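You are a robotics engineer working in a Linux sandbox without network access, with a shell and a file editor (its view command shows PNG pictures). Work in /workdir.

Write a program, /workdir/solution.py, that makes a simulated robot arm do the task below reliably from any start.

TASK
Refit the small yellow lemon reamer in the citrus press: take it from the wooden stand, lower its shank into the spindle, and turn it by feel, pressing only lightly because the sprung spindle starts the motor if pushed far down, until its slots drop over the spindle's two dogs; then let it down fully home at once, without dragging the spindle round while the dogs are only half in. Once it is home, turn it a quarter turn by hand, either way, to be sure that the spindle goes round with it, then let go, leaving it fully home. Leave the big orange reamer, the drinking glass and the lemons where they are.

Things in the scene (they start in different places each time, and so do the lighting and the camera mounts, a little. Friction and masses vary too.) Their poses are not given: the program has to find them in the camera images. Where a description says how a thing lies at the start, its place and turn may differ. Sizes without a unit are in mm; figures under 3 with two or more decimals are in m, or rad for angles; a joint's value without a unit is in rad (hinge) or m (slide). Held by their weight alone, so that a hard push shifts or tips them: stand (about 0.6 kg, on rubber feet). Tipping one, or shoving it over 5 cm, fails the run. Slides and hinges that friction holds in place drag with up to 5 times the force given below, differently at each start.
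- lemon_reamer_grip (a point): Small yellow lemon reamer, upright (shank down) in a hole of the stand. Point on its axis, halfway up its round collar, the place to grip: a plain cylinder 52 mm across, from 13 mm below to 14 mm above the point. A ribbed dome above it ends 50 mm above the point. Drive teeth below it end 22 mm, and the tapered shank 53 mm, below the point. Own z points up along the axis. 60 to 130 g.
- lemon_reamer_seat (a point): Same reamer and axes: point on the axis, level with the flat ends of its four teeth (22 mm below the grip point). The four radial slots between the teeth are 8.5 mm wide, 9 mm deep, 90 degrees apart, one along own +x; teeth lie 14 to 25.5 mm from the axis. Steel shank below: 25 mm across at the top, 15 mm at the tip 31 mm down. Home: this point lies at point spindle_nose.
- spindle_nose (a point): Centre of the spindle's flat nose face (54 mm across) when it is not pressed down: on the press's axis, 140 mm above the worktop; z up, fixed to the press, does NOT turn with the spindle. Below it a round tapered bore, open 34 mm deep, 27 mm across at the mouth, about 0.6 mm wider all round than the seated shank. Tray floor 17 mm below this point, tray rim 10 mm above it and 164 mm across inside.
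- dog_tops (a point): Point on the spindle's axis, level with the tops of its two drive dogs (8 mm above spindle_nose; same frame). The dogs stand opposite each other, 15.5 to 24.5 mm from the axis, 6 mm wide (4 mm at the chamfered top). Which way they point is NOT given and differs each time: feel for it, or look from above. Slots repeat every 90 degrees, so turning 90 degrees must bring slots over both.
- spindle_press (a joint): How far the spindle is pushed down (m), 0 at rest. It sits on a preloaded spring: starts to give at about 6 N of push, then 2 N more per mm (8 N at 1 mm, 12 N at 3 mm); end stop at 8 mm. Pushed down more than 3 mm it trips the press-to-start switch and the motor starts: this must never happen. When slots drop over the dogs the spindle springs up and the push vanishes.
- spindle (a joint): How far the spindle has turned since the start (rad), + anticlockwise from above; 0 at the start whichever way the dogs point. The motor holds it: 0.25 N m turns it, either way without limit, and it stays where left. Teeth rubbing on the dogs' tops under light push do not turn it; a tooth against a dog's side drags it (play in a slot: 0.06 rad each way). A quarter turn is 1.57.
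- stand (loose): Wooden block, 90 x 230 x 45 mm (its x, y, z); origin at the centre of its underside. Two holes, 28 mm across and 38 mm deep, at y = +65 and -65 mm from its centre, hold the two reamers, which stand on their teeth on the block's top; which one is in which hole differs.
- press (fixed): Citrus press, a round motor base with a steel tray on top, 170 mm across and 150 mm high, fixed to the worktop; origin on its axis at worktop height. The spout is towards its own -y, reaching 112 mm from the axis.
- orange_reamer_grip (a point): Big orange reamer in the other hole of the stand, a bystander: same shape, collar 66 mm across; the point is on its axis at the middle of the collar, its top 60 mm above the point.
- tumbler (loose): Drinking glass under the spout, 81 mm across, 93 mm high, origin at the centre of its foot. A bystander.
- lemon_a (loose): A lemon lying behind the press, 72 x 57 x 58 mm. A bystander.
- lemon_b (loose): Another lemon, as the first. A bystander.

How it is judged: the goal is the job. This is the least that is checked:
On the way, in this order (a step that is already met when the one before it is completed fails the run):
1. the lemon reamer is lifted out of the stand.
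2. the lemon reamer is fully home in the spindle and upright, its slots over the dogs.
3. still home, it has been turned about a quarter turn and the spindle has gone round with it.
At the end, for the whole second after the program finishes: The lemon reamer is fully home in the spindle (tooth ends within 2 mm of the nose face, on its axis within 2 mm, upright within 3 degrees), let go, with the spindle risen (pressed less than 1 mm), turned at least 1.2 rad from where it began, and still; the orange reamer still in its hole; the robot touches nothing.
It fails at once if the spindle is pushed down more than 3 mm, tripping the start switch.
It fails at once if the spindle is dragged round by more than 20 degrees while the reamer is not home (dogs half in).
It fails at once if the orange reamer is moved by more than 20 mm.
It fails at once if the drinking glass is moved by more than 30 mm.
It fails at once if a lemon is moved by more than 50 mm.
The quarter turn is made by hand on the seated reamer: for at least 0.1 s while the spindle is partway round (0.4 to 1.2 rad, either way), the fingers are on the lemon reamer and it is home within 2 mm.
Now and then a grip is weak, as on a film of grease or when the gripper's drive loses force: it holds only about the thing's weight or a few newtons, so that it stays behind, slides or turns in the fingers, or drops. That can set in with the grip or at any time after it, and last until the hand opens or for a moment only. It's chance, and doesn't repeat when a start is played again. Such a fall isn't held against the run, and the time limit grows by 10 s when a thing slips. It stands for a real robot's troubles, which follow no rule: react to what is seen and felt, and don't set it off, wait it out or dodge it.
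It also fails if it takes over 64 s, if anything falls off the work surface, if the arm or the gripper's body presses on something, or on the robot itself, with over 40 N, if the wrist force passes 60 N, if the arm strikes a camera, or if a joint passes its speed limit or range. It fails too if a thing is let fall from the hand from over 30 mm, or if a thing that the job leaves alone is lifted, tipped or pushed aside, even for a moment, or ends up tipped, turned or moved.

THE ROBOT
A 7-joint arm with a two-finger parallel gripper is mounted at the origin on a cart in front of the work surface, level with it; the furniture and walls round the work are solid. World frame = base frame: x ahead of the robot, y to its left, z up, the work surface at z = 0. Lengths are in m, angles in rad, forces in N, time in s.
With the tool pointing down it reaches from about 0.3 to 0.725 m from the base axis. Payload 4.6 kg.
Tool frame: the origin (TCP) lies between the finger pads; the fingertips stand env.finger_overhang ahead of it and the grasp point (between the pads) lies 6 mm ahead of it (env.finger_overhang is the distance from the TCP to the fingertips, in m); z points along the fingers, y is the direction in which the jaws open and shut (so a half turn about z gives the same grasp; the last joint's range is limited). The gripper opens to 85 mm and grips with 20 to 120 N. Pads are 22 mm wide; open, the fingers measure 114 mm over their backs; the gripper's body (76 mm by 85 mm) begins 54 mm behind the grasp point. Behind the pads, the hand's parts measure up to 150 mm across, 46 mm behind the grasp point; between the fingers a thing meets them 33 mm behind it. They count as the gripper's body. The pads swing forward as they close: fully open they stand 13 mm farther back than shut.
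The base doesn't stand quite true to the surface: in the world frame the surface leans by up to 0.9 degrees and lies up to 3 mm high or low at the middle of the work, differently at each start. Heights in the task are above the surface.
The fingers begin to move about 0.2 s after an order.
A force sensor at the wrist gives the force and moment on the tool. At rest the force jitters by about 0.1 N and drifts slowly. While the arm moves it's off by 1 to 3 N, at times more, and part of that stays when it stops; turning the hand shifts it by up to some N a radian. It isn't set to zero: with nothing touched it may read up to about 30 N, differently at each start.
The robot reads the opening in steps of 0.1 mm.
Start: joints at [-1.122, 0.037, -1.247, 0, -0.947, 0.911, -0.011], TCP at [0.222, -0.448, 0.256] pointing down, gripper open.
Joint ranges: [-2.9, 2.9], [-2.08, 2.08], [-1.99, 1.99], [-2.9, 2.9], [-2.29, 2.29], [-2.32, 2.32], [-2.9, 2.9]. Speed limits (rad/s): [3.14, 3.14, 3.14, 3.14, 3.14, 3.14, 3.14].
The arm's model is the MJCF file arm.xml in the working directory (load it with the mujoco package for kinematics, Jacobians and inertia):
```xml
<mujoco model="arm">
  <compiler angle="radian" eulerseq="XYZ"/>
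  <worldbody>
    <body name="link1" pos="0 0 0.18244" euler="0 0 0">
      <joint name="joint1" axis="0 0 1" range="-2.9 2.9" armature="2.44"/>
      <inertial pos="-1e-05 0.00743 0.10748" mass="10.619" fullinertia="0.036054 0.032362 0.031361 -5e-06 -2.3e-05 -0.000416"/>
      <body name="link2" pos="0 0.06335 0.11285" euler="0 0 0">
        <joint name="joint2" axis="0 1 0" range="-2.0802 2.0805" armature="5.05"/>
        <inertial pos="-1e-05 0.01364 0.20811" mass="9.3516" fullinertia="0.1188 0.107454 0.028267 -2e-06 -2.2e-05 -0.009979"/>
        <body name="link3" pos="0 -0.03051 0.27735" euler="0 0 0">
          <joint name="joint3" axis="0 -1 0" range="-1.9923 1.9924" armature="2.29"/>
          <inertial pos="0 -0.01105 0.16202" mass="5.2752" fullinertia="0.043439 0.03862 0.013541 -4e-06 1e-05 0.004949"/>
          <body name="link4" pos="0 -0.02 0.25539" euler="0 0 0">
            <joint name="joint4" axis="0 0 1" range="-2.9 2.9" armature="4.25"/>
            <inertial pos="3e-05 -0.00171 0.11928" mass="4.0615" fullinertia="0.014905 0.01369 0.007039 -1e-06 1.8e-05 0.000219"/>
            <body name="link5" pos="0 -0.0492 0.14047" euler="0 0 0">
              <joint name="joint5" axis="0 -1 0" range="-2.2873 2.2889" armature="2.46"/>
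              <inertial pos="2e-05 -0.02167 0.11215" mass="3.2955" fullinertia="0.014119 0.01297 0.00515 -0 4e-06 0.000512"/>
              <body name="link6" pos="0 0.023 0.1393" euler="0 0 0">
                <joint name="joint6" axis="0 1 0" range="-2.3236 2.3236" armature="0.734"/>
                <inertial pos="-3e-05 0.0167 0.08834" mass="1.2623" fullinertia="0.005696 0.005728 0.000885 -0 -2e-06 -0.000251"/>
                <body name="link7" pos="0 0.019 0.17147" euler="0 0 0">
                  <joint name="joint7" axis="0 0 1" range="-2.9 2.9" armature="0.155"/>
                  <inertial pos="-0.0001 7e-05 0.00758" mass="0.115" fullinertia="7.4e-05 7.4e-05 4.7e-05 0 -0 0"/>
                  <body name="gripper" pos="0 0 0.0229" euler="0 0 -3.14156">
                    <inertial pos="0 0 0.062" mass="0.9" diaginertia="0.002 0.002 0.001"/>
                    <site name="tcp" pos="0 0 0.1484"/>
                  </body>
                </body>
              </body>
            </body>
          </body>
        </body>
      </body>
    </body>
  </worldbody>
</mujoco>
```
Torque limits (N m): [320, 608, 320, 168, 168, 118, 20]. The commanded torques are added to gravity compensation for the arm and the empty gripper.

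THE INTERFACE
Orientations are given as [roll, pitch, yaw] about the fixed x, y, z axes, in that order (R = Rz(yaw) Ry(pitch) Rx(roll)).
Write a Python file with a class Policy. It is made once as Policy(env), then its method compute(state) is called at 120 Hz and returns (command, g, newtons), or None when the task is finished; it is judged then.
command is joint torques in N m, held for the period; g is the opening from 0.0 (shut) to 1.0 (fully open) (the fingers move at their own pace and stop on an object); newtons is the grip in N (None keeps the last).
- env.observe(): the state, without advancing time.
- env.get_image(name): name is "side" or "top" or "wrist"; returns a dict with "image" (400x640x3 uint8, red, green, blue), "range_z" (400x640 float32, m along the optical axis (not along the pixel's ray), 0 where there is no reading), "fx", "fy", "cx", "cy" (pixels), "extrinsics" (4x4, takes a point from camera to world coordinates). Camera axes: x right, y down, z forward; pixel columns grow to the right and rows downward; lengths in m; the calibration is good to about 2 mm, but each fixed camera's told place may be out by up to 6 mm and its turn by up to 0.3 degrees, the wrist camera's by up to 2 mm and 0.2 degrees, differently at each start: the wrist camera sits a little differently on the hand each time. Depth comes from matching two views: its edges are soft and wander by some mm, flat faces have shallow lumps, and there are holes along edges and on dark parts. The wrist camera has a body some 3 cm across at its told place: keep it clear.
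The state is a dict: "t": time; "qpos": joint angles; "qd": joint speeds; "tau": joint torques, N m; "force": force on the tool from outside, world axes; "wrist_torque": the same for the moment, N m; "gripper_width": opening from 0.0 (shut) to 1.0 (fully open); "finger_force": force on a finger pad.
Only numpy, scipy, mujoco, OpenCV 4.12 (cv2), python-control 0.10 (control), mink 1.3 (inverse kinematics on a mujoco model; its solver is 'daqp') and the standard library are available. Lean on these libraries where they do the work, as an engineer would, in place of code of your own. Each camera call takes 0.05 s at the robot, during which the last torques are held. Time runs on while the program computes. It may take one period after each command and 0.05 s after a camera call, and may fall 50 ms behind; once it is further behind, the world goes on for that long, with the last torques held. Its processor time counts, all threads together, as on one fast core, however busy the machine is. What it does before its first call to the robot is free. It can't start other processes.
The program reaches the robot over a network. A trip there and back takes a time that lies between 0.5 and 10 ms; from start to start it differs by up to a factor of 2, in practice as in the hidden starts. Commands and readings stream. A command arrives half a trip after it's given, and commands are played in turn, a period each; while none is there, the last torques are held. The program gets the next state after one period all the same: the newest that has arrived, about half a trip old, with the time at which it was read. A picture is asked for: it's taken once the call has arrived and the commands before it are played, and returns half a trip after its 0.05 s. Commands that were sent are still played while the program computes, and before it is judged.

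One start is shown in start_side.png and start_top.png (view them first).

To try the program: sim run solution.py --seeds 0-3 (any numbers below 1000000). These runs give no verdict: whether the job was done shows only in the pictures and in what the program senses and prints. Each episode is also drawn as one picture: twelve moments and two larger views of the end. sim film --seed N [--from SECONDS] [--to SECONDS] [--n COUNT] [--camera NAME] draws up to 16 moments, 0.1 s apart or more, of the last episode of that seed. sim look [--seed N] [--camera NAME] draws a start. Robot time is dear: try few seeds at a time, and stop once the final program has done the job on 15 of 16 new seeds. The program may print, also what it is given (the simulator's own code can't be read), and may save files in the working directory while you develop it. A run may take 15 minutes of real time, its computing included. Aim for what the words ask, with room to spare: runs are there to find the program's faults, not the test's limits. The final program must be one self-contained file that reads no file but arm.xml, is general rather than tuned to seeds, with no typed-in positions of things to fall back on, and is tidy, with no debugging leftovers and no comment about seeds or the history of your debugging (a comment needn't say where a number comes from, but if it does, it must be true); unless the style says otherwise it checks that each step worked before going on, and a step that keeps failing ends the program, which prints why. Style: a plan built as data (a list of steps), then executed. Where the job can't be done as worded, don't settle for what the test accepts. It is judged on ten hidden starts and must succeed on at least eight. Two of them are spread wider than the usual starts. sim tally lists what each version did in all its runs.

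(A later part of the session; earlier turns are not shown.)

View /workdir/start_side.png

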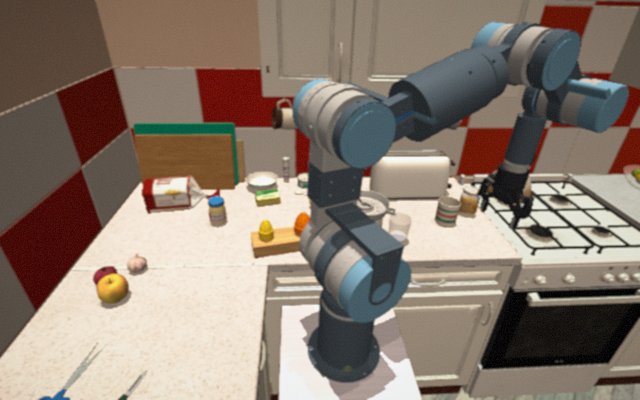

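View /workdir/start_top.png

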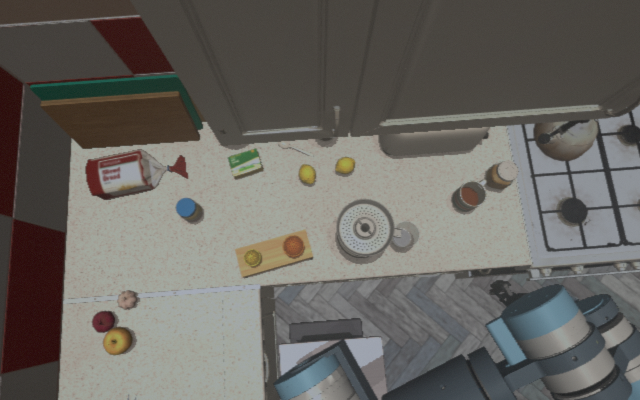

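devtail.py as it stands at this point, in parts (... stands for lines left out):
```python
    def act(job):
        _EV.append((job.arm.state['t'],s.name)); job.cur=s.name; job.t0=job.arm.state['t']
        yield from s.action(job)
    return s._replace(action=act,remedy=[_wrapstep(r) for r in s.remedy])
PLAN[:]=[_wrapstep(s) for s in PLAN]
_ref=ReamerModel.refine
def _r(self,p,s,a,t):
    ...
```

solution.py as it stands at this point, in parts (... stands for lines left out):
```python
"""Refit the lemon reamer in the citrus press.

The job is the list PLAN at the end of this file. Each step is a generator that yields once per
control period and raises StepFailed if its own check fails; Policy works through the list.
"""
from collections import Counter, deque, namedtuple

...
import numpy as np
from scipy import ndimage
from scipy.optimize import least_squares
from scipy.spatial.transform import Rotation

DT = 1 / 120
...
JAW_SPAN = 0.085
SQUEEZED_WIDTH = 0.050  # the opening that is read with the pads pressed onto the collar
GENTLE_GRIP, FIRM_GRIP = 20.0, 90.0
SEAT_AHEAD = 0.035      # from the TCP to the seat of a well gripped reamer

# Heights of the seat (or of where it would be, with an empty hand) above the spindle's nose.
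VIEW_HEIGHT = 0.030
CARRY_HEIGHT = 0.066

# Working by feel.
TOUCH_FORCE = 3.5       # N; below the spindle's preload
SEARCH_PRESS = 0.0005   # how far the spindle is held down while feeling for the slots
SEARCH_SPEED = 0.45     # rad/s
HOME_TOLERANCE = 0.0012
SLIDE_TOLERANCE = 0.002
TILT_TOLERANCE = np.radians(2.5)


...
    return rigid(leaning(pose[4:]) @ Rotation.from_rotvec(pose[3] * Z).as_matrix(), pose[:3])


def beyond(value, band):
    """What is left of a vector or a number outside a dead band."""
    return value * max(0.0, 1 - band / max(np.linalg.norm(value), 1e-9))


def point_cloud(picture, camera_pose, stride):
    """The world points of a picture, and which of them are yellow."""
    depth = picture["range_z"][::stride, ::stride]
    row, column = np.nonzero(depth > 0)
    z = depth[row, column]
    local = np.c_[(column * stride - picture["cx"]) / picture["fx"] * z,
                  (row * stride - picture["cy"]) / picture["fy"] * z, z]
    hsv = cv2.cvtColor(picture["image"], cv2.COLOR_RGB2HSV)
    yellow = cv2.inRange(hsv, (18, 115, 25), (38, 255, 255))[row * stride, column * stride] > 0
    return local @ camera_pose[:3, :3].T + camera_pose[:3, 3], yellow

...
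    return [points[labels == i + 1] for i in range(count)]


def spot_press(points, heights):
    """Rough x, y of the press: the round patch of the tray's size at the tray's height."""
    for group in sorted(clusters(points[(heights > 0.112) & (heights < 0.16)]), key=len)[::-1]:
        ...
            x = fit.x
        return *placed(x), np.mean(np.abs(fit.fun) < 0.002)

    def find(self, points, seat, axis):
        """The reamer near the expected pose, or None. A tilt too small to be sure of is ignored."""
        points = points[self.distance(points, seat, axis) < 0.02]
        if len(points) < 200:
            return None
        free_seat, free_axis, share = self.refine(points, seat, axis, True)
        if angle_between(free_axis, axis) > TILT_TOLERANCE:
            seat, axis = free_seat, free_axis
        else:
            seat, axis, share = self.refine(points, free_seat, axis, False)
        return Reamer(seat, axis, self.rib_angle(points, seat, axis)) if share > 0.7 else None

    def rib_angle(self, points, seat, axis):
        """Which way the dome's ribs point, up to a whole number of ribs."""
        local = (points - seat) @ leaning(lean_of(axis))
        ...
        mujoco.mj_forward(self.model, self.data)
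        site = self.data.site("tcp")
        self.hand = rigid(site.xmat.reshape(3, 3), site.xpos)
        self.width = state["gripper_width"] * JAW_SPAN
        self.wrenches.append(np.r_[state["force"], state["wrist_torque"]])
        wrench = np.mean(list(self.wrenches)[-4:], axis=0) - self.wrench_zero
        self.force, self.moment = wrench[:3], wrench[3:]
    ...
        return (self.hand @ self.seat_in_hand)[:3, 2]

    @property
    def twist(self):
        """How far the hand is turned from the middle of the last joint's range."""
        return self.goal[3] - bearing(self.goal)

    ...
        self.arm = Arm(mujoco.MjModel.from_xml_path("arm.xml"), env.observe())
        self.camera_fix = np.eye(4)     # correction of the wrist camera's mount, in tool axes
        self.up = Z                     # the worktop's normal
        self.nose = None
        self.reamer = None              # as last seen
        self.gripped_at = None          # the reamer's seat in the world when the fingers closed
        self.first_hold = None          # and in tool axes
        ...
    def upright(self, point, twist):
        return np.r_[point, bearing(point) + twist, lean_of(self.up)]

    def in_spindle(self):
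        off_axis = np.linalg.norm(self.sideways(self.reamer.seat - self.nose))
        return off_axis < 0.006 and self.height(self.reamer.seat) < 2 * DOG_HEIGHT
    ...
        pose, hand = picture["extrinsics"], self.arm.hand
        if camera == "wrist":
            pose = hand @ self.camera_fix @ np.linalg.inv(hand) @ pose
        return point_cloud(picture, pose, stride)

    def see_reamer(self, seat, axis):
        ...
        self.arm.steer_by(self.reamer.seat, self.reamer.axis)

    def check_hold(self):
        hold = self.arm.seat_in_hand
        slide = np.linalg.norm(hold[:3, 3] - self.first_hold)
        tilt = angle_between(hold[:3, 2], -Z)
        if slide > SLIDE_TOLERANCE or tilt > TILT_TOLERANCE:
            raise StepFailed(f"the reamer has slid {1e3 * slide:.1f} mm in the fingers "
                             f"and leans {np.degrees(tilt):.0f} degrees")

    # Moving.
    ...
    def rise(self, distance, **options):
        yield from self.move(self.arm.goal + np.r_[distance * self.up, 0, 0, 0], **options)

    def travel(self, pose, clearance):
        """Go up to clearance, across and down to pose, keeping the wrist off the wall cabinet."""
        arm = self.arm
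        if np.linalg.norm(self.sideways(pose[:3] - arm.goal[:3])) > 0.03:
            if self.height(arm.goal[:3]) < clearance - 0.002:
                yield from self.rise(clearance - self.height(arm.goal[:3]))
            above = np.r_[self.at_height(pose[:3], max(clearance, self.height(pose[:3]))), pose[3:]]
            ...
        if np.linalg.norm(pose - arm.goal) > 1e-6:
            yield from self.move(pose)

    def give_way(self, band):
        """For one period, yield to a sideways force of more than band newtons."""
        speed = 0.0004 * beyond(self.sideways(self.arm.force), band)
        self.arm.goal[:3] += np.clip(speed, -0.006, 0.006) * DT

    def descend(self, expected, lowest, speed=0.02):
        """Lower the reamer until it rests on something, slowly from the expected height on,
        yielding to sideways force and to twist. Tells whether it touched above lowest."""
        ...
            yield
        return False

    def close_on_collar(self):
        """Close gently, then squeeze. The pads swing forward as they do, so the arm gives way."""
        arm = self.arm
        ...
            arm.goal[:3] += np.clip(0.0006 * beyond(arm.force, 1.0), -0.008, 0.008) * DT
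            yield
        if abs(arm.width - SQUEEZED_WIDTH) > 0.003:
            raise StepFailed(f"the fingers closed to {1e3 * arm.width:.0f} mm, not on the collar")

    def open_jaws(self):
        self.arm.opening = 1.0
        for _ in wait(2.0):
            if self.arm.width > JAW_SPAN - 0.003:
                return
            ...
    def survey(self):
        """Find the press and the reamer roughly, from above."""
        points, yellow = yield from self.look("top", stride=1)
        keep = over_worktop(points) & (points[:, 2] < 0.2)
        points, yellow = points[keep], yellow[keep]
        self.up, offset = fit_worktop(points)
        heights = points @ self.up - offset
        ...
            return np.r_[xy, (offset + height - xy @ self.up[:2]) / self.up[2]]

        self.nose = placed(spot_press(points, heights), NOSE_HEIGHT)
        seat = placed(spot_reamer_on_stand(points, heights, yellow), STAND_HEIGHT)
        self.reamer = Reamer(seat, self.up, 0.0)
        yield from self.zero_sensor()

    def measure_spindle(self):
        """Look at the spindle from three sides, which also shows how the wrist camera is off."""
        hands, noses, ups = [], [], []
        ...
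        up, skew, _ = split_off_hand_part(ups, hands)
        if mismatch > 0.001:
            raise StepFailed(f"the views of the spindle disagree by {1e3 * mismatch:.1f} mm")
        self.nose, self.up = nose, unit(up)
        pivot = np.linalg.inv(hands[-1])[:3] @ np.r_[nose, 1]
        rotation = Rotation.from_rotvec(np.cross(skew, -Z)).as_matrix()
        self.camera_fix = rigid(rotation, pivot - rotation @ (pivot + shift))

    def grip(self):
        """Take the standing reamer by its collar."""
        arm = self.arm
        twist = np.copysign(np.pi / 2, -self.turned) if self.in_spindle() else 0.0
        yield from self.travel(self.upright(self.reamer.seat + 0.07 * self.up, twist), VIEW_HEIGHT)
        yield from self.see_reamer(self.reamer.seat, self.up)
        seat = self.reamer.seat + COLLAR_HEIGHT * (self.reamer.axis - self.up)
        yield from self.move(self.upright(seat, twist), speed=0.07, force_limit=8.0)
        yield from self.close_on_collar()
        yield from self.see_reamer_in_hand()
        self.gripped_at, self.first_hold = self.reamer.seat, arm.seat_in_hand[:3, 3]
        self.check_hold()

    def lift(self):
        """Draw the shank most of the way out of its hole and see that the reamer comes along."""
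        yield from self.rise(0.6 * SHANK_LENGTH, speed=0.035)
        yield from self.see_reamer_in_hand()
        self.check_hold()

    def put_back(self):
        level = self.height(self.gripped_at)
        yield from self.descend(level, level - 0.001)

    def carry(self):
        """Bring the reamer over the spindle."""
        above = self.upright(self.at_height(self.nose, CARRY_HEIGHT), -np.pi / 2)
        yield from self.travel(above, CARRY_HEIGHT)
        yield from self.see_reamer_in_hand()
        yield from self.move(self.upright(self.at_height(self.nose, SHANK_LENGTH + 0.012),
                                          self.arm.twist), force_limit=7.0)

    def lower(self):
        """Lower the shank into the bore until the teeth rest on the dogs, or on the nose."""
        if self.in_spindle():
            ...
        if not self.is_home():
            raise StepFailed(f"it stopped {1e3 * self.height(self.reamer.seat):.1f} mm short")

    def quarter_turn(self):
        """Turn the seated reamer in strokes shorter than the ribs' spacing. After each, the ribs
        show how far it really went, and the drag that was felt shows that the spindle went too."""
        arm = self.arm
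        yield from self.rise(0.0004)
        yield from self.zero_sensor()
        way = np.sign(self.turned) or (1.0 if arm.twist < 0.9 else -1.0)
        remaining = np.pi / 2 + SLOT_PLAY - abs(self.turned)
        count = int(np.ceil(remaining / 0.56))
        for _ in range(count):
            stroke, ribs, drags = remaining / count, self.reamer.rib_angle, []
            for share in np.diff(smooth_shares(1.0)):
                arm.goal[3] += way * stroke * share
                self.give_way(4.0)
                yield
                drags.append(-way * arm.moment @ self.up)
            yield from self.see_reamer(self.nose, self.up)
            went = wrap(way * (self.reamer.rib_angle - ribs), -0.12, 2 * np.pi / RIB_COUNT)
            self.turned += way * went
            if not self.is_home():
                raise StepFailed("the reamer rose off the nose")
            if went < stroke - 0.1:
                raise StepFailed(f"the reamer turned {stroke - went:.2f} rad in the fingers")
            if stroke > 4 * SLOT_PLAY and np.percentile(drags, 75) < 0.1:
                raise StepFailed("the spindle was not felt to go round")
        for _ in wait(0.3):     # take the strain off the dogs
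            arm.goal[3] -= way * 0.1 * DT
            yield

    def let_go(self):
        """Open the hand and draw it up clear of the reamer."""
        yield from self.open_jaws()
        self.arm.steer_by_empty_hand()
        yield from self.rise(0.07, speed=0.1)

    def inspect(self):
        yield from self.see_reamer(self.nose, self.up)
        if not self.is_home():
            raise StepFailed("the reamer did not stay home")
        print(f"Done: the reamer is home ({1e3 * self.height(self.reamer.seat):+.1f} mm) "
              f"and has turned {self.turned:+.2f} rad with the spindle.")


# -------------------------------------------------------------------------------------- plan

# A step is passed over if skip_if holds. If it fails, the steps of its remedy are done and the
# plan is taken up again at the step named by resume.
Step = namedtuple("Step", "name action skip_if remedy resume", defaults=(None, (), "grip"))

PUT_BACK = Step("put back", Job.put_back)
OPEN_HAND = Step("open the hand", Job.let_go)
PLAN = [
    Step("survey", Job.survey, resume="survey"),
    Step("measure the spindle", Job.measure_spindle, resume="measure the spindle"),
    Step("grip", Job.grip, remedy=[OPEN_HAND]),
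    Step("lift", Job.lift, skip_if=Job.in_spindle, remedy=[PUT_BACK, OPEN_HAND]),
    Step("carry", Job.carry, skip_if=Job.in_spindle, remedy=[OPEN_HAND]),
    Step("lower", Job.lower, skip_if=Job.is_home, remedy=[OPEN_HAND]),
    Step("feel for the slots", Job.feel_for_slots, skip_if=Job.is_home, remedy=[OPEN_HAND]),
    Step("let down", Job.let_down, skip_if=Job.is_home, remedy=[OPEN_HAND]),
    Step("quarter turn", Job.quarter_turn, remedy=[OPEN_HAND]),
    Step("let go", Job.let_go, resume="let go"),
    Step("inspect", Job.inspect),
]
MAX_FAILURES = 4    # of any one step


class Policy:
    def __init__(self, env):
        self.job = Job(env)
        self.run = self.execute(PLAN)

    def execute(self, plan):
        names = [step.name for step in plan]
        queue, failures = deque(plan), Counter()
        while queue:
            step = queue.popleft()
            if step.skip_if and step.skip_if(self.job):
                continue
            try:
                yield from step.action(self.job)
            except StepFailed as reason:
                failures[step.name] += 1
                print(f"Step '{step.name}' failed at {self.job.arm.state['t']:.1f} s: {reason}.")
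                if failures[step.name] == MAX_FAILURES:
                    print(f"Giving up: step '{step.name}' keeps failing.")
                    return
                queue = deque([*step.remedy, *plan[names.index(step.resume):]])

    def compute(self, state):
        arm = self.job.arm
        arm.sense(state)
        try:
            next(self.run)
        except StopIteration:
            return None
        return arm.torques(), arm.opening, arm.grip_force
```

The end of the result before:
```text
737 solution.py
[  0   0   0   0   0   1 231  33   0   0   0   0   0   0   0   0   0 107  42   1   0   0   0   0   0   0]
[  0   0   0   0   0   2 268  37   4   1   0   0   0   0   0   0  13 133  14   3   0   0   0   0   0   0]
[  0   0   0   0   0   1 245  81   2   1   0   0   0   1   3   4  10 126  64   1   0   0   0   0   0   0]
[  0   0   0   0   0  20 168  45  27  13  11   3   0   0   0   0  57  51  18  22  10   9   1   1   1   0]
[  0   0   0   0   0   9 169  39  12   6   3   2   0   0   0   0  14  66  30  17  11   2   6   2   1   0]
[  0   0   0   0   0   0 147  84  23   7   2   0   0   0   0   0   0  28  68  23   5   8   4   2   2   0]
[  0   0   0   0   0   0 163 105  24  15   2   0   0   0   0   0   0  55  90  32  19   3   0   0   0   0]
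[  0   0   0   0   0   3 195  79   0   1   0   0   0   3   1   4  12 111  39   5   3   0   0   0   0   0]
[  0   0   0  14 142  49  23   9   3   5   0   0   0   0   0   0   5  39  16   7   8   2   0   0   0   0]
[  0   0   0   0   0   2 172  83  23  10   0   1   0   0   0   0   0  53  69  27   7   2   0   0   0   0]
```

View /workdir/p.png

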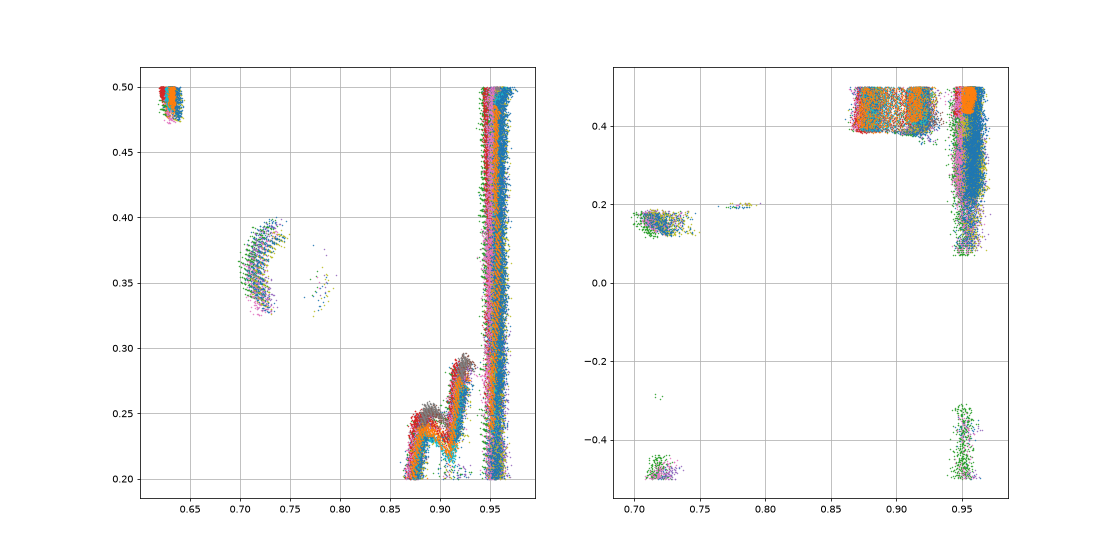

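```bash
cd /workdir; cp solution.py v1.py; python - <<'E'
s=open('solution.py').read()
def rep(a,b):
    global s
    assert s.count(a)==1,(a,s.count(a));s=s.replace(a,b)
def between(a,b,new):
    global s
    i=s.index(a);j=s.index(b,i) if b else len(s);s=s[:i]+new+s[j:]

rep('''control period and raises StepFailed if its own check fails; Policy works through the list.
''','''control period and raises StepFailed if its own check fails. Policy works through the list, and
after a failure through the list RECOVERY, which gets the reamer standing in a hole again.
''')
between("SEAT_AHEAD = ","# Heights of the seat",'''SEAT_AHEAD = 0.035      # from the TCP to the seat of a well gripped reamer
WRIST_BEHIND = 0.378    # from that seat to joint 6
WRIST_RADIUS, WRIST_MOTOR_LENGTH = 0.045, 0.14
NARROW_OPENING = 0.8    # for reaching in between things
HAND_BOXES = 1e-3 * np.array([  # corners, from that seat, z towards the wrist, x towards the camera
    [(-14, -51, 12), (14, 51, 350)],    # fingers at the narrow opening
    [(-24, -73, 50), (24, 73, 350)],    # knuckles
    [(-44, -48, 80), (44, 48, 350)],    # body
    [(40, -30, 128), (105, 30, 350)]])  # camera
MAX_SLANT = np.radians(55)      # between hand and reamer, if the reamer is to be stood up
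SLANT_SIDE = np.array([-0.5, 0.866, 0.0])   # the way in which the wrist has most room to lean

''')
rep("HOME_TOLERANCE = 0.0012","HOME_TOLERANCE = 0.0014")
rep("def beyond(",'''def pose_of(rotation, position):
    """The pose of the empty hand, its yaw wound towards the middle of the last joint's range."""
    lean = lean_of(rotation[:, 2])
    middle = bearing(position + WRIST_BEHIND * rotation[:, 2])
    yaw = bearing(leaning(lean).T @ rotation[:, 0])
    return np.r_[position, wrap(yaw, middle - np.pi, 2 * np.pi), lean]


def wrist_of(pose):
    return pose[:3] + WRIST_BEHIND * leaning(pose[4:])[:, 2]


def count_inside_hand(pose, points):
    local = ((points - pose[:3]) @ matrix_of(pose)[:3, :3])[:, None]
    return np.sum(((local > HAND_BOXES[:, 0]) & (local < HAND_BOXES[:, 1])).all(2).any(1))


def beyond(''')
rep('''    """The world points of a picture, and which of them are yellow."""
    depth = picture["range_z"][::stride, ::stride]
    row, column = np.nonzero(depth > 0)
    z = depth[row, column]
    local = np.c_[(column * stride - picture["cx"]) / picture["fx"] * z,
                  (row * stride - picture["cy"]) / picture["fy"] * z, z]
''','''    """The world points of a picture, without those smeared over edges, and which are yellow."""
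    depth = picture["range_z"]
    jump = cv2.dilate(depth, np.ones((3, 3), np.uint8)) - depth
    row, column = stride * np.array(np.nonzero((jump < 0.02 * depth)[::stride, ::stride]))
    z = depth[row, column]
    local = np.c_[(column - picture["cx"]) / picture["fx"] * z,
                  (row - picture["cy"]) / picture["fy"] * z, z]
''')
rep("(18, 115, 25), (38, 255, 255))[row * stride, column * stride]","(18, 105, 25), (38, 255, 255))[row, column]")
rep("def spot_press(",'''def spot_cabinet(points):
    """How far ahead the wall cabinet's doors are."""
    x, y, z = points.T
    doors = x[(x > 0.45) & (np.abs(y) < 0.4) & (z > 0.5) & (z < 0.7)]
    return np.median(doors) if len(doors) else np.inf


def spot_press(''')
rep("from scipy.spatial.transform","from scipy.spatial import KDTree\nfrom scipy.spatial.transform")
between("    def find(self, points","    def rib_angle",'''    def find(self, points, seat, axis):
        """The reamer near the expected pose, or None. A tilt too small to be sure of is ignored."""
        fitted = seat, axis
        for gate in (0.02, 0.005):
            near = points[np.abs(self.distance(points, *fitted)) < gate]
            if len(near) < 200:
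                return None
            *fitted, share = self.refine(near, *fitted, True)
        if angle_between(fitted[1], axis) < TILT_TOLERANCE:
            *fitted, share = self.refine(near, fitted[0], axis, False)
        return Reamer(*fitted, self.rib_angle(near, *fitted)) if share > 0.8 else None

''')
rep('''        self.width = state["gripper_width"] * JAW_SPAN
''','''        self.width, self.squeeze = state["gripper_width"] * JAW_SPAN, state["finger_force"]
''')
between("        self.nose = None\n","    # Places.",'''        self.parked = self.arm.goal.copy()      # out of the top camera's way
        self.cabinet_x = np.inf
        self.scenery = None             # points on everything but the reamer, from the survey
        self.top_error = np.zeros(3)    # of places seen by the top camera
        self.nose = None
        self.stand_hole = None          # where the reamer's seat is when it is in the stand
        self.reamer = None              # as last seen; None while it is lost
        self.first_hold = None          # its seat in tool axes when gripped; None once let go
        self.touch_height = None        # of the seat above the nose, at the last touch
        self.way = 0.0                  # of the quarter turn, once that is chosen
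        self.turned = 0.0               # how far the reamer has gone that way while home

''')
between("    def in_spindle","    # Seeing.",'''    def room_ahead(self, wrist):
        """The gap between the wrist's housing and the cabinet's handles."""
        bulk = WRIST_RADIUS + WRIST_MOTOR_LENGTH * max(0.0, np.sin(bearing(wrist)))
        return self.cabinet_x - 0.04 - wrist[0] - bulk

    def over(self, point, height):
        """The point at that height over point, or as near to it as an upright hand can go."""
        point = self.at_height(point, height)
        return point + [min(0.0, self.room_ahead(point) - 0.01), 0, 0]

    # How things stand.

    def is_in(self, hole):
        if self.reamer is None:
            return False
        offset = self.reamer.seat - hole
        return (np.linalg.norm(self.sideways(offset)) < 0.007 and offset @ self.up < 0.014
                and angle_between(self.reamer.axis, self.up) < 0.3)

    def in_spindle(self):
        return self.is_in(self.nose)

    def is_standing(self):
        return self.in_spindle() or self.is_in(self.stand_hole)

    def is_home(self):
        return (self.in_spindle() and self.height(self.reamer.seat) < HOME_TOLERANCE
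                and angle_between(self.reamer.axis, self.up) < TILT_TOLERANCE)

    def is_lost(self):
        return self.reamer is None

    def is_carried(self):
        return self.first_hold is not None and not self.is_lost() and not self.is_standing()

    def is_held_crosswise(self):
        return self.is_carried() and angle_between(self.arm.seat_in_hand[:3, 2], -Z) > MAX_SLANT

    def is_lying(self):
        return not self.is_standing() and not self.is_carried()

''')
between('''        return point_cloud(picture, pose, stride)''',"    # Moving.",'''        else:
            pose = rigid(np.eye(3), -self.top_error) @ pose
        return point_cloud(picture, pose, stride)

    def see_reamer(self, seat, axis):
        points, yellow = yield from self.look()
        wood = np.abs(self.height(points) + NOSE_HEIGHT - STAND_HEIGHT) < 0.002
        self.reamer = self.shape.find(points[yellow & ~wood], seat, axis)
        yield
        if self.reamer is None:
            raise StepFailed("the reamer is not where it should be")

    def see_reamer_in_hand(self):
        """Measure how the reamer sits in the fingers, and steer by that from now on."""
        yield from self.see_reamer(self.arm.seat, self.arm.axis)
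        self.arm.steer_by(self.reamer.seat, self.reamer.axis)

    def see_fallen_reamer(self, near):
        """Look from above for the reamer, lying any way round. Returns the points around it."""
        yield from self.travel(self.upright(self.over(near, CARRY_HEIGHT), -np.pi / 2))
        points, yellow = yield from self.look(stride=1)
        close = points[yellow & (np.linalg.norm(points - near, axis=1) < 0.06)]
        close = close[self.scenery.query(close, distance_upper_bound=0.01)[0] > 0.006]
        self.reamer, fits = None, []
        if len(close) > 200:
            for axis in [Z, *Rotation.from_euler("z", np.pi / 4 * np.c_[:8]).apply([1, 0, 0])]:
                yield from wait(0.04)   # spreads the computing over several periods
                seat = close.mean(0) - 0.015 * Z - 0.03 * axis
                fits.append(self.shape.refine(close, seat, axis, True))
            self.reamer = self.shape.find(close, *max(fits, key=lambda fit: fit[2])[:2])
        if self.reamer is None:
            raise StepFailed("the fallen reamer could not be made out")
        yield from wait(0.04)
        points = thin(points[(self.height(points) > 0.006 - NOSE_HEIGHT)
                             & (self.height(points) < 0.06)], 8000)
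        unseen = self.scenery.data[np.linalg.norm(self.scenery.data - near, axis=1) > 0.08]
        points = np.vstack([points, unseen])
        return points[(self.shape.distance(points, *self.reamer[:2]) > 0.008)
                      & (np.linalg.norm(points - near, axis=1) < 0.25)]

    def check_hold(self):
        hold = self.arm.seat_in_hand
        slide = np.linalg.norm(hold[:3, 3] - self.first_hold)
        tilt = angle_between(hold[:3, 2], -Z)
        if slide > SLIDE_TOLERANCE or tilt > TILT_TOLERANCE:
            raise StepFailed(f"the reamer has slid {1e3 * slide:.1f} mm in the fingers "
                             f"and leans {np.degrees(tilt):.0f} degrees")
        if self.arm.squeeze < FIRM_GRIP / 2:
            raise StepFailed(f"the grip has sunk to {self.arm.squeeze:.0f} N")

''')
rep("def travel(self, pose, clearance):","def travel(self, pose, clearance=CARRY_HEIGHT):")
rep("def descend(self, expected, lowest, speed=0.02):","def descend(self, expected, lowest, speed=0.015):")
rep('''not on the collar")
''','''not on the collar")
        yield from self.see_reamer(self.reamer.seat, axis)
        arm.steer_by(self.reamer.seat, self.reamer.axis)
        self.first_hold = arm.seat_in_hand[:3, 3]
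''')
rep("def close_on_collar(self):","def close_on_collar(self, axis):")
rep('''        keep = over_worktop(points) & (points[:, 2] < 0.2)
''','''        self.cabinet_x = spot_cabinet(points)
        keep = over_worktop(points) & (points[:, 2] < 0.2)
''')
between("        seat = placed(spot_reamer","    def measure_spindle",'''        self.stand_hole = placed(spot_reamer_on_stand(points, heights, yellow), STAND_HEIGHT)
        self.reamer = Reamer(self.stand_hole, self.up, 0.0)
        things = points[heights > 0.012]
        self.scenery = KDTree(things[self.shape.distance(things, self.stand_hole, self.up) > 0.01])
        yield from self.zero_sensor()

''')
rep('''        self.nose, self.up = nose, unit(up)
''','''        self.top_error = self.nose - nose
        self.scenery = KDTree(self.scenery.data - self.top_error)
        self.nose, self.up = nose, unit(up)
''')
between("    def grip(self):","    def lower(self):",'''    def grip(self):
        """Take the standing reamer by its collar, with the jaws along its lean if it has one."""
        twist = -np.pi / 2 * (self.way or 1.0) if self.in_spindle() else 0.0
        from_stand = not self.in_spindle()
        yield from self.travel(self.upright(self.reamer.seat + 0.07 * self.up, twist), VIEW_HEIGHT)
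        yield from self.see_reamer(self.reamer.seat, self.up)
        seat, axis, _ = self.reamer
        if from_stand:
            self.stand_hole = seat
        if angle_between(axis, self.up) > TILT_TOLERANCE:
            across = bearing(self.sideways(axis)) - bearing(seat) + np.pi / 2
            twist = wrap(across, twist / 2 - np.pi / 2, np.pi)
        yield from self.move(self.upright(seat, twist), speed=0.07, force_limit=8.0)
        yield from self.close_on_collar(self.up)
        self.check_hold()

    def lift(self):
        """Lift the reamer, seeing that it comes along before its shank leaves the hole."""
        for height, speed in ((self.height(self.stand_hole) + SHANK_LENGTH / 2, 0.035),
                              (CARRY_HEIGHT, 0.2)):
            yield from self.rise(height - self.height(self.arm.goal[:3]), speed=speed)
            yield from self.see_reamer_in_hand()
            self.check_hold()

    def carry(self):
        """Bring the reamer's tip just over the spindle's bore."""
        yield from self.travel(self.upright(self.at_height(self.nose, CARRY_HEIGHT), -np.pi / 2))
        yield from self.poise_over(self.nose)

''')
rep("    def give_way(",'''    def poise_over(self, hole):
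        """From above a hole, bring the shank's tip just over it, however the reamer is held."""
        yield from self.see_reamer_in_hand()
        pose = self.upright(hole + (SHANK_LENGTH + 0.012) * self.up, self.arm.twist)
        yield from self.move(pose, speed=0.1, force_limit=8.0)

    def give_way(''')
between("    def quarter_turn",None,'''    def quarter_turn(self):
        """Turn the seated reamer in strokes shorter than the ribs' spacing, so that the ribs show
        how far it really went. The drag that ends when the hand eases back is the spindle's."""
        arm = self.arm
        yield from self.rise(0.0003)
        yield from self.zero_sensor()
        self.way = self.way or (1.0 if arm.twist < 0.9 else -1.0)
        remaining = max(np.pi / 2 + SLOT_PLAY - self.turned, 3 * SLOT_PLAY)
        count = int(np.ceil(remaining / 0.56))
        for _ in range(count):
            stroke, ribs = remaining / count, self.reamer.rib_angle
            for share in np.diff(smooth_shares(1.0)):
                arm.goal[3] += self.way * stroke * share
                self.give_way(4.0)
                yield
            yield from self.see_reamer(self.nose, self.up)
            went = wrap(self.way * (self.reamer.rib_angle - ribs), -0.12, 2 * np.pi / RIB_COUNT)
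            self.turned += went
            if not self.is_home():
                raise StepFailed("the reamer rose off the nose")
            if went < stroke - 0.1:
                raise StepFailed(f"the reamer turned {stroke - went:.2f} rad in the fingers")
        arm.zero_sensor()
        yield from self.move(arm.goal - [0, 0, 0, self.way * SLOT_PLAY, 0, 0])
        yield from wait(0.15)
        if self.way * arm.moment @ self.up < 0.12:
            raise StepFailed("the spindle was not felt to go round")

    def let_go(self):
        """Open the hand and draw it up clear of the reamer."""
        yield from self.open_jaws()
        self.first_hold = None
        self.arm.steer_by_empty_hand()
        yield from self.rise(min(0.07, 0.08 - self.height(self.arm.goal[:3])), speed=0.1)

    def inspect(self):
        yield from self.see_reamer(self.nose, self.up)
        if not self.is_home():
            raise StepFailed("the reamer did not stay home")
        print(f"Done: the reamer is home ({1e3 * self.height(self.reamer.seat):+.1f} mm) "
              f"and has turned {self.turned:.2f} rad with the spindle.")

    # The steps of the recovery.

    def aim_held_reamer(self, collar, axis, hand_towards):
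        """Take the reamer, high up, to over the given place for its collar and turn it to lie
        along axis, with the hand pointing as nearly as it can towards the given side."""
        arm = self.arm
        hold = np.linalg.inv(arm.GOOD_GRIP) @ arm.seat_in_hand
        rotation = Rotation.align_vectors([axis, hand_towards], [hold[:3, 2], Z],
                                          weights=[np.inf, 1])[0].as_matrix()
        collar = self.at_height(collar, CARRY_HEIGHT + COLLAR_HEIGHT + 0.01)
        pose = pose_of(rotation, collar - rotation @ hold[:3] @ [0, 0, COLLAR_HEIGHT, 1])
        arm.steer_by_empty_hand()
        try:
            yield from self.travel(pose, self.height(pose[:3]))
        finally:
            held = arm.hand @ arm.GOOD_GRIP @ hold
            arm.steer_by(held[:3, 3], held[:3, 2])

    def set_down(self):
        """Stand the carried reamer in the nearer hole, or in the spindle if it is held aslant."""
        arm = self.arm
        if angle_between(arm.seat_in_hand[:3, 2], -Z) > 0.4:
            hole = self.nose
            yield from self.aim_held_reamer(hole, self.up, SLANT_SIDE)
        else:
            hole = min(self.nose, self.stand_hole,
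                       key=lambda point: np.linalg.norm(self.sideways(point - arm.seat)))
            twist = np.clip(arm.twist, -np.pi / 2, np.pi / 2)
            yield from self.travel(self.upright(self.at_height(hole, CARRY_HEIGHT), twist))
        yield from self.poise_over(hole)
        yield from self.zero_sensor()
        level = self.height(hole)
        yield from self.descend(level + DOG_HEIGHT, level - 0.001, speed=0.025)
        yield from self.see_reamer_in_hand()
        if not self.is_standing():
            raise StepFailed("the shank did not go into the hole")

    def find_reamer(self):
        """Look from above for yellow where there was nothing before, then look closer."""
        yield from self.travel(self.parked)
        points, yellow = yield from self.look("top", stride=1)
        points = points[yellow & over_worktop(points)]
        points = points[(self.height(points) > 0.02 - NOSE_HEIGHT) & (self.height(points) < 0.09)]
        new = max(clusters(points[self.scenery.query(points)[0] > 0.008]), key=len, default=[])
        if len(new) < 40:
            raise StepFailed("the reamer is nowhere within reach")
        yield from self.see_fallen_reamer(np.median(new, axis=0))

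    def grasps(self):
        """The poses within reach for gripping the lying reamer's collar. First come those from
        which it can be stood up, then the others, and the most upright first in each lot."""
        seat, axis, _ = self.reamer
        found = []
        for tilt, side in [(0, 0), *product((15, 30, 45), range(90, 271, 30))]:
            back = Rotation.from_euler("yz", [tilt, side], degrees=True).apply(Z)
            slant = angle_between(back, axis)
            if not 0.45 < slant < 1.9 or (tilt > 30 and side > 180):
                continue
            for jaws in (unit(np.cross(back, axis)), unit(np.cross(axis, back))):
                pose = pose_of(np.c_[np.cross(jaws, back), jaws, back],
                               seat + COLLAR_HEIGHT * axis - (COLLAR_HEIGHT + 0.002) * back)
                wrist = wrist_of(pose)
                twist = abs(pose[3] - bearing(wrist))
                if self.room_ahead(wrist) > 0 and 0.3 < np.hypot(*wrist[:2]) < 0.72 and twist < 2.5:
                    found.append(((slant > MAX_SLANT - 0.05, tilt, twist), pose))
        return [pose for _, pose in sorted(found, key=lambda grasp: grasp[0])]

    def pick_up(self):
        """Grip the lying reamer in a way that keeps the hand clear of everything else."""
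        arm = self.arm
        around = yield from self.see_fallen_reamer(self.reamer.seat + 0.03 * self.reamer.axis)
        for pose in self.grasps():
            yield
            if count_inside_hand(pose, around) < 3:
                break
        else:
            raise StepFailed("the hand cannot get at the fallen reamer")
        arm.opening = NARROW_OPENING
        yield from self.travel(np.r_[pose[:3] + 0.06 * unit(wrist_of(pose) - pose[:3]), pose[3:]])
        yield from self.move(pose, speed=0.07, force_limit=8.0)
        yield from self.close_on_collar(self.reamer.axis)

    def free_spot(self):
        """The clearest place on the worktop, allowing for a hand that comes in at a slant."""
        spots = [self.at_height(np.array([x, y, 0.0]), REAMER_OUTLINE[:, 0].max() - NOSE_HEIGHT)
                 for x, y in product(np.arange(0.38, 0.58, 0.02), np.arange(-0.2, 0.44, 0.02))]
        spots = np.array([spot for spot in spots
                          if self.room_ahead(spot) > 0 and 0.42 < np.hypot(*spot[:2]) < 0.58])
        gaps = [self.scenery.query(spots + reach * unit(side + self.up),
                                   distance_upper_bound=0.15)[0]
                for reach in (0.0, 0.07, 0.14) for side in (0, SLANT_SIDE)]
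        return spots[np.argmax(np.min(gaps, axis=0))]

    def turn_round(self):
        """Lay the reamer on a free spot, with its dome where a slanting hand can come from."""
        spot, axis = self.free_spot(), unit(self.sideways(SLANT_SIDE))
        yield from self.aim_held_reamer(spot, axis, self.up)
        yield from self.see_reamer_in_hand()
        level = self.height(spot)
        yield from self.rise(level + 0.01 - self.height(self.arm.goal[:3]))
        yield from self.zero_sensor()
        if not (yield from self.descend(level, level - 0.005)):
            raise StepFailed("the reamer was not felt to land on the worktop")
        yield from self.see_reamer_in_hand()
        yield from self.let_go()


# -------------------------------------------------------------------------------------- plan

# A step is passed over if `when` does not hold or `unless` does. One that fails is just done again
# if it is `repeatable`; otherwise RECOVERY is done and then REFIT from its beginning.
Step = namedtuple("Step", "name action when unless repeatable",
                  defaults=(lambda job: True, lambda job: False, False))

LOOK_ROUND = [
    Step("survey", Job.survey, repeatable=True),
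    Step("measure the spindle", Job.measure_spindle, repeatable=True),
]
REFIT = [
    Step("grip", Job.grip),
    Step("lift", Job.lift, unless=Job.in_spindle),
    Step("carry", Job.carry, unless=Job.in_spindle),
    Step("lower", Job.lower, unless=Job.is_home),
    Step("feel for the slots", Job.feel_for_slots, unless=Job.is_home),
    Step("let down", Job.let_down, unless=Job.is_home),
    Step("quarter turn", Job.quarter_turn),
    Step("let go", Job.let_go, repeatable=True),
    Step("inspect", Job.inspect),
]
RECOVERY = [
    Step("turn round", Job.turn_round, when=Job.is_held_crosswise),
    Step("set down", Job.set_down, when=Job.is_carried),
    Step("open the hand", Job.let_go, repeatable=True),
    Step("find the reamer", Job.find_reamer, when=Job.is_lost, repeatable=True),
    Step("pick up", Job.pick_up, when=Job.is_lying),
    Step("turn round", Job.turn_round, when=Job.is_held_crosswise),
    Step("pick up", Job.pick_up, when=Job.is_lying),
    Step("set down", Job.set_down, when=Job.is_carried),
    Step("open the hand", Job.let_go, when=Job.is_gripped, repeatable=True),
]
PLAN = LOOK_ROUND + REFIT
MAX_FAILURES = 4    # of any one step


class Policy:
    def __init__(self, env):
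        self.job = Job(env)
        self.run = self.execute(PLAN)

    def execute(self, plan):
        queue, failures = deque(plan), Counter()
        while queue:
            step = queue.popleft()
            if step.unless(self.job) or not step.when(self.job):
                continue
            try:
                yield from step.action(self.job)
            except StepFailed as reason:
                failures[step.name] += 1
                print(f"Step '{step.name}' failed at {self.job.arm.state['t']:.1f} s: {reason}.")
                if failures[step.name] == MAX_FAILURES:
                    print(f"Giving up: step '{step.name}' keeps failing.")
                    return
                queue = deque([step, *queue] if step.repeatable else RECOVERY + REFIT)

    def compute(self, state):
        arm = self.job.arm
        arm.sense(state)
        try:
            next(self.run)
        except StopIteration:
            return None
        return arm.torques(), arm.opening, arm.grip_force
''')
rep('''    def is_carried(self):
        return self.first_hold is not None and not self.is_lost() and not self.is_standing()
''','''    def is_gripped(self):
        return self.first_hold is not None

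    def is_carried(self):
        return self.is_gripped() and not self.is_lost() and not self.is_standing()
''')
rep('''    @property
    def twist(self):''','''    @property
    def slant(self):
        """The angle between the hand's axis and the reamer's."""
        return angle_between(self.seat_in_hand[:3, 2], -Z)

    @property
    def twist(self):''')
rep("angle_between(self.arm.seat_in_hand[:3, 2], -Z) > MAX_SLANT","self.arm.slant > MAX_SLANT")
rep("        if angle_between(arm.seat_in_hand[:3, 2], -Z) > 0.4:",'''        if arm.slant > MAX_SLANT:
            raise StepFailed("the reamer is held too much aslant to be stood up")
        if arm.slant > 0.4:''')
rep('''        hold = self.arm.seat_in_hand
        slide = np.linalg.norm(hold[:3, 3] - self.first_hold)
        tilt = angle_between(hold[:3, 2], -Z)
        if slide > SLIDE_TOLERANCE or tilt > TILT_TOLERANCE:''','''        slide = np.linalg.norm(self.arm.seat_in_hand[:3, 3] - self.first_hold)
        if slide > SLIDE_TOLERANCE or self.arm.slant > TILT_TOLERANCE:''')
rep("{np.degrees(tilt):.0f}","{np.degrees(self.arm.slant):.0f}")
rep('''        if np.linalg.norm(self.sideways(pose[:3] - arm.goal[:3])) > 0.03:
''','''        change = pose - arm.goal
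        if np.linalg.norm(self.sideways(change[:3])) > 0.02 or np.linalg.norm(change[3:]) > 0.2:
''')
open('solution.py','w').write(s)
t=open('devtail.py').read()
t=t.replace(",remedy=[_wrapstep(r) for r in s.remedy]","").replace("PLAN[:]=[_wrapstep(s) for s in PLAN]","for _l in (PLAN,REFIT,RECOVERY): _l[:]=[_wrapstep(s) for s in _l]").replace("TMAX=63","TMAX=62.5")
open('devtail.py','w').write(t)
E
cat > inj_drop.py <<'E'
def inject(s,st,o):
    if not _IM: return o
    step,T=DROPS.get(int(_IM[0]['extrinsics'][0,3]*1e5),('x',0))
    if 't' not in s.mem and s.job.cur==step and st['t']-s.job.t0>T-.2: s.mem['t']=1
    if s.mem.get('t')==1:
        if o[1]>.5: s.mem['t']=2
        else: return o[0],.63,o[2]
    return o
E
cat solution.py devtail.py inj_drop.py > dev.py; echo "DROPS={29463:('carry',.65),27656:('carry',.95)}" >> dev.py; sim run dev.py --seeds 0; sim run dev.py --seeds 2
```

```text
seed 0: stopped at 19.87 s: the program stopped with an error, or used up its computing time (19.87 s)
  peaks (forces smoothed over 0.04 s; joint_speed as a share of its limit): {'wrist_N': 5.06, 'joint_speed': 0.74}
  printed:
    Traceback (most recent call last):
      File "/workdir/dev.py", line 1009, in compute
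        t0=time.process_time();o=_P.compute(s,st);a=s.job.arm
                                 ~~~~~~~~~~^^^^^^
      File "/workdir/dev.py", line 975, in compute
        next(self.run)
        ~~~~^^^^^^^^^^
      File "/workdir/dev.py", line 962, in execute
        yield from step.action(self.job)
      File "/workdir/dev.py", line 986, in act
        yield from s.action(job)
      File "/workdir/dev.py", line 877, in pick_up
        for pose in self.grasps():
                    ~~~~~~~~~~~^^
      File "/workdir/dev.py", line 859, in grasps
        for tilt, side in [(0, 0), *product((15, 30, 45), range(90, 271, 30))]:
                                    ^^^^^^^
    NameError: name 'product' is not defined
      7.5 grip         hand [  1.08  -5.28 108.13] nose [-73.35 460.53] h -94.43 rib 0.334 (1118, 0.0, 0.99) w 85.0 ff 0 touch None
     10.3 grip         hand [-0.15 -0.06 35.88] nose [-73.37 460.47] h -94.43 rib 0.325 (3066, 0.0, 1.0) w 49.2 ff 93 touch None
     10.9 lift         hand [-0.16  0.02 35.86] nose [-73.36 460.41] h -78.97 rib 0.325 (3011, 0.46, 1.0) w 49.2 ff 93 touch None
     11.9 lift         hand [-0.12 -0.   35.81] nose [-73.43 460.45] h 66.06 rib 0.326 (2975, 0.35, 0.99) w 49.2 ff 93 touch None
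    Step 'carry' failed at 14.0 s: the reamer is not where it should be.
seed 0 drawn, picture: /workdir/pics/film_25_0.png
1 run
seed 2: ran (32.7 s, 0.14 s of it while the program computed)
  peaks (forces smoothed over 0.04 s; joint_speed as a share of its limit): {'wrist_N': 17.53, 'joint_speed': 0.77}
  printed:
      6.7 grip         hand [ -2.22   2.42 105.67] nose [-30.92 293.79] h -94.63 rib -0.374 (1178, 0.25, 0.99) w 85.0 ff 0 touch None
      9.5 grip         hand [-0.07  0.12 35.81] nose [-30.88 293.65] h -94.62 rib -0.369 (3042, 0.0, 1.0) w 49.3 ff 93 touch None
     10.1 lift         hand [-0.02  0.13 35.83] nose [-30.99 293.65] h -79.22 rib -0.359 (2997, 0.15, 1.0) w 49.3 ff 93 touch None
     11.1 lift         hand [ 0.08  0.07 35.77] nose [-31.09 293.76] h 66.15 rib -0.374 (2986, 0.26, 0.99) w 49.3 ff 93 touch None
    Step 'carry' failed at 12.5 s: the reamer is not where it should be.
     17.3 grip         hand [  0.13  -0.38 105.11] nose [-2.64  1.66] h 7.77 rib -0.156 (1140, 0.0, 1.0) w 85.0 ff 0 touch None
     20.0 grip         hand [ 0.62  0.73 35.63] nose [-3.58  1.18] h 7.85 rib -0.177 (3046, 0.0, 0.98) w 49.3 ff 93 touch None
     21.5 lower        hand [ 0.63  0.71 35.55] nose [-0.31  0.13] h 7.99 rib -0.172 (3022, 0.29, 0.99) w 49.3 ff 93 touch 7.86
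     25.7 let down     hand [ 0.55  0.58 35.8 ] nose [-0.81 -0.3 ] h 0.27 rib -0.182 (3076, 0.0, 0.99) w 49.3 ff 93 touch 0.54
     27.2 quarter turn hand [ 0.54  0.46 35.68] nose [-0.79 -0.59] h 0.80 rib 0.346 (3056, 0.01, 0.99) w 49.3 ff 94 touch 0.54
     28.4 quarter turn hand [ 0.65  0.58 35.48] nose [-0.12 -1.07] h 0.91 rib 0.112 (3069, 0.0, 1.0) w 49.3 ff 94 touch 0.54
     29.6 quarter turn hand [ 0.62  0.7  35.65] nose [ 0.9  -0.93] h 0.70 rib -0.134 (2984, 0.0, 0.99) w 49.3 ff 94 touch 0.54
     31.3 inspect      hand [  0.57  -0.81 106.3 ] nose [0.06 0.05] h 0.16 rib -0.178 (1140, 0.0, 1.0) w 85.0 ff 0 touch 0.54
    Done: the reamer is home (+0.2 mm) and has turned 1.62 rad with the spindle.
    d/r_27656.pkl [(0.0, 'survey'), (0.3, 'measure the spindle'), (4.7, 'grip'), (9.5, 'lift'), (11.1, 'carry'), (12.5, 'open the hand'), (13.2, 'find the reamer'), (16.8, 'grip'), (20.0, 'lower'), (21.5, 'feel for the slots'), (24.3, 'let down'), (25.7, 'quarter turn'), (29.9, 'let go'), (31.1, 'inspect')]
seed 2 drawn, picture: /workdir/pics/film_26_2.png
1 run
```

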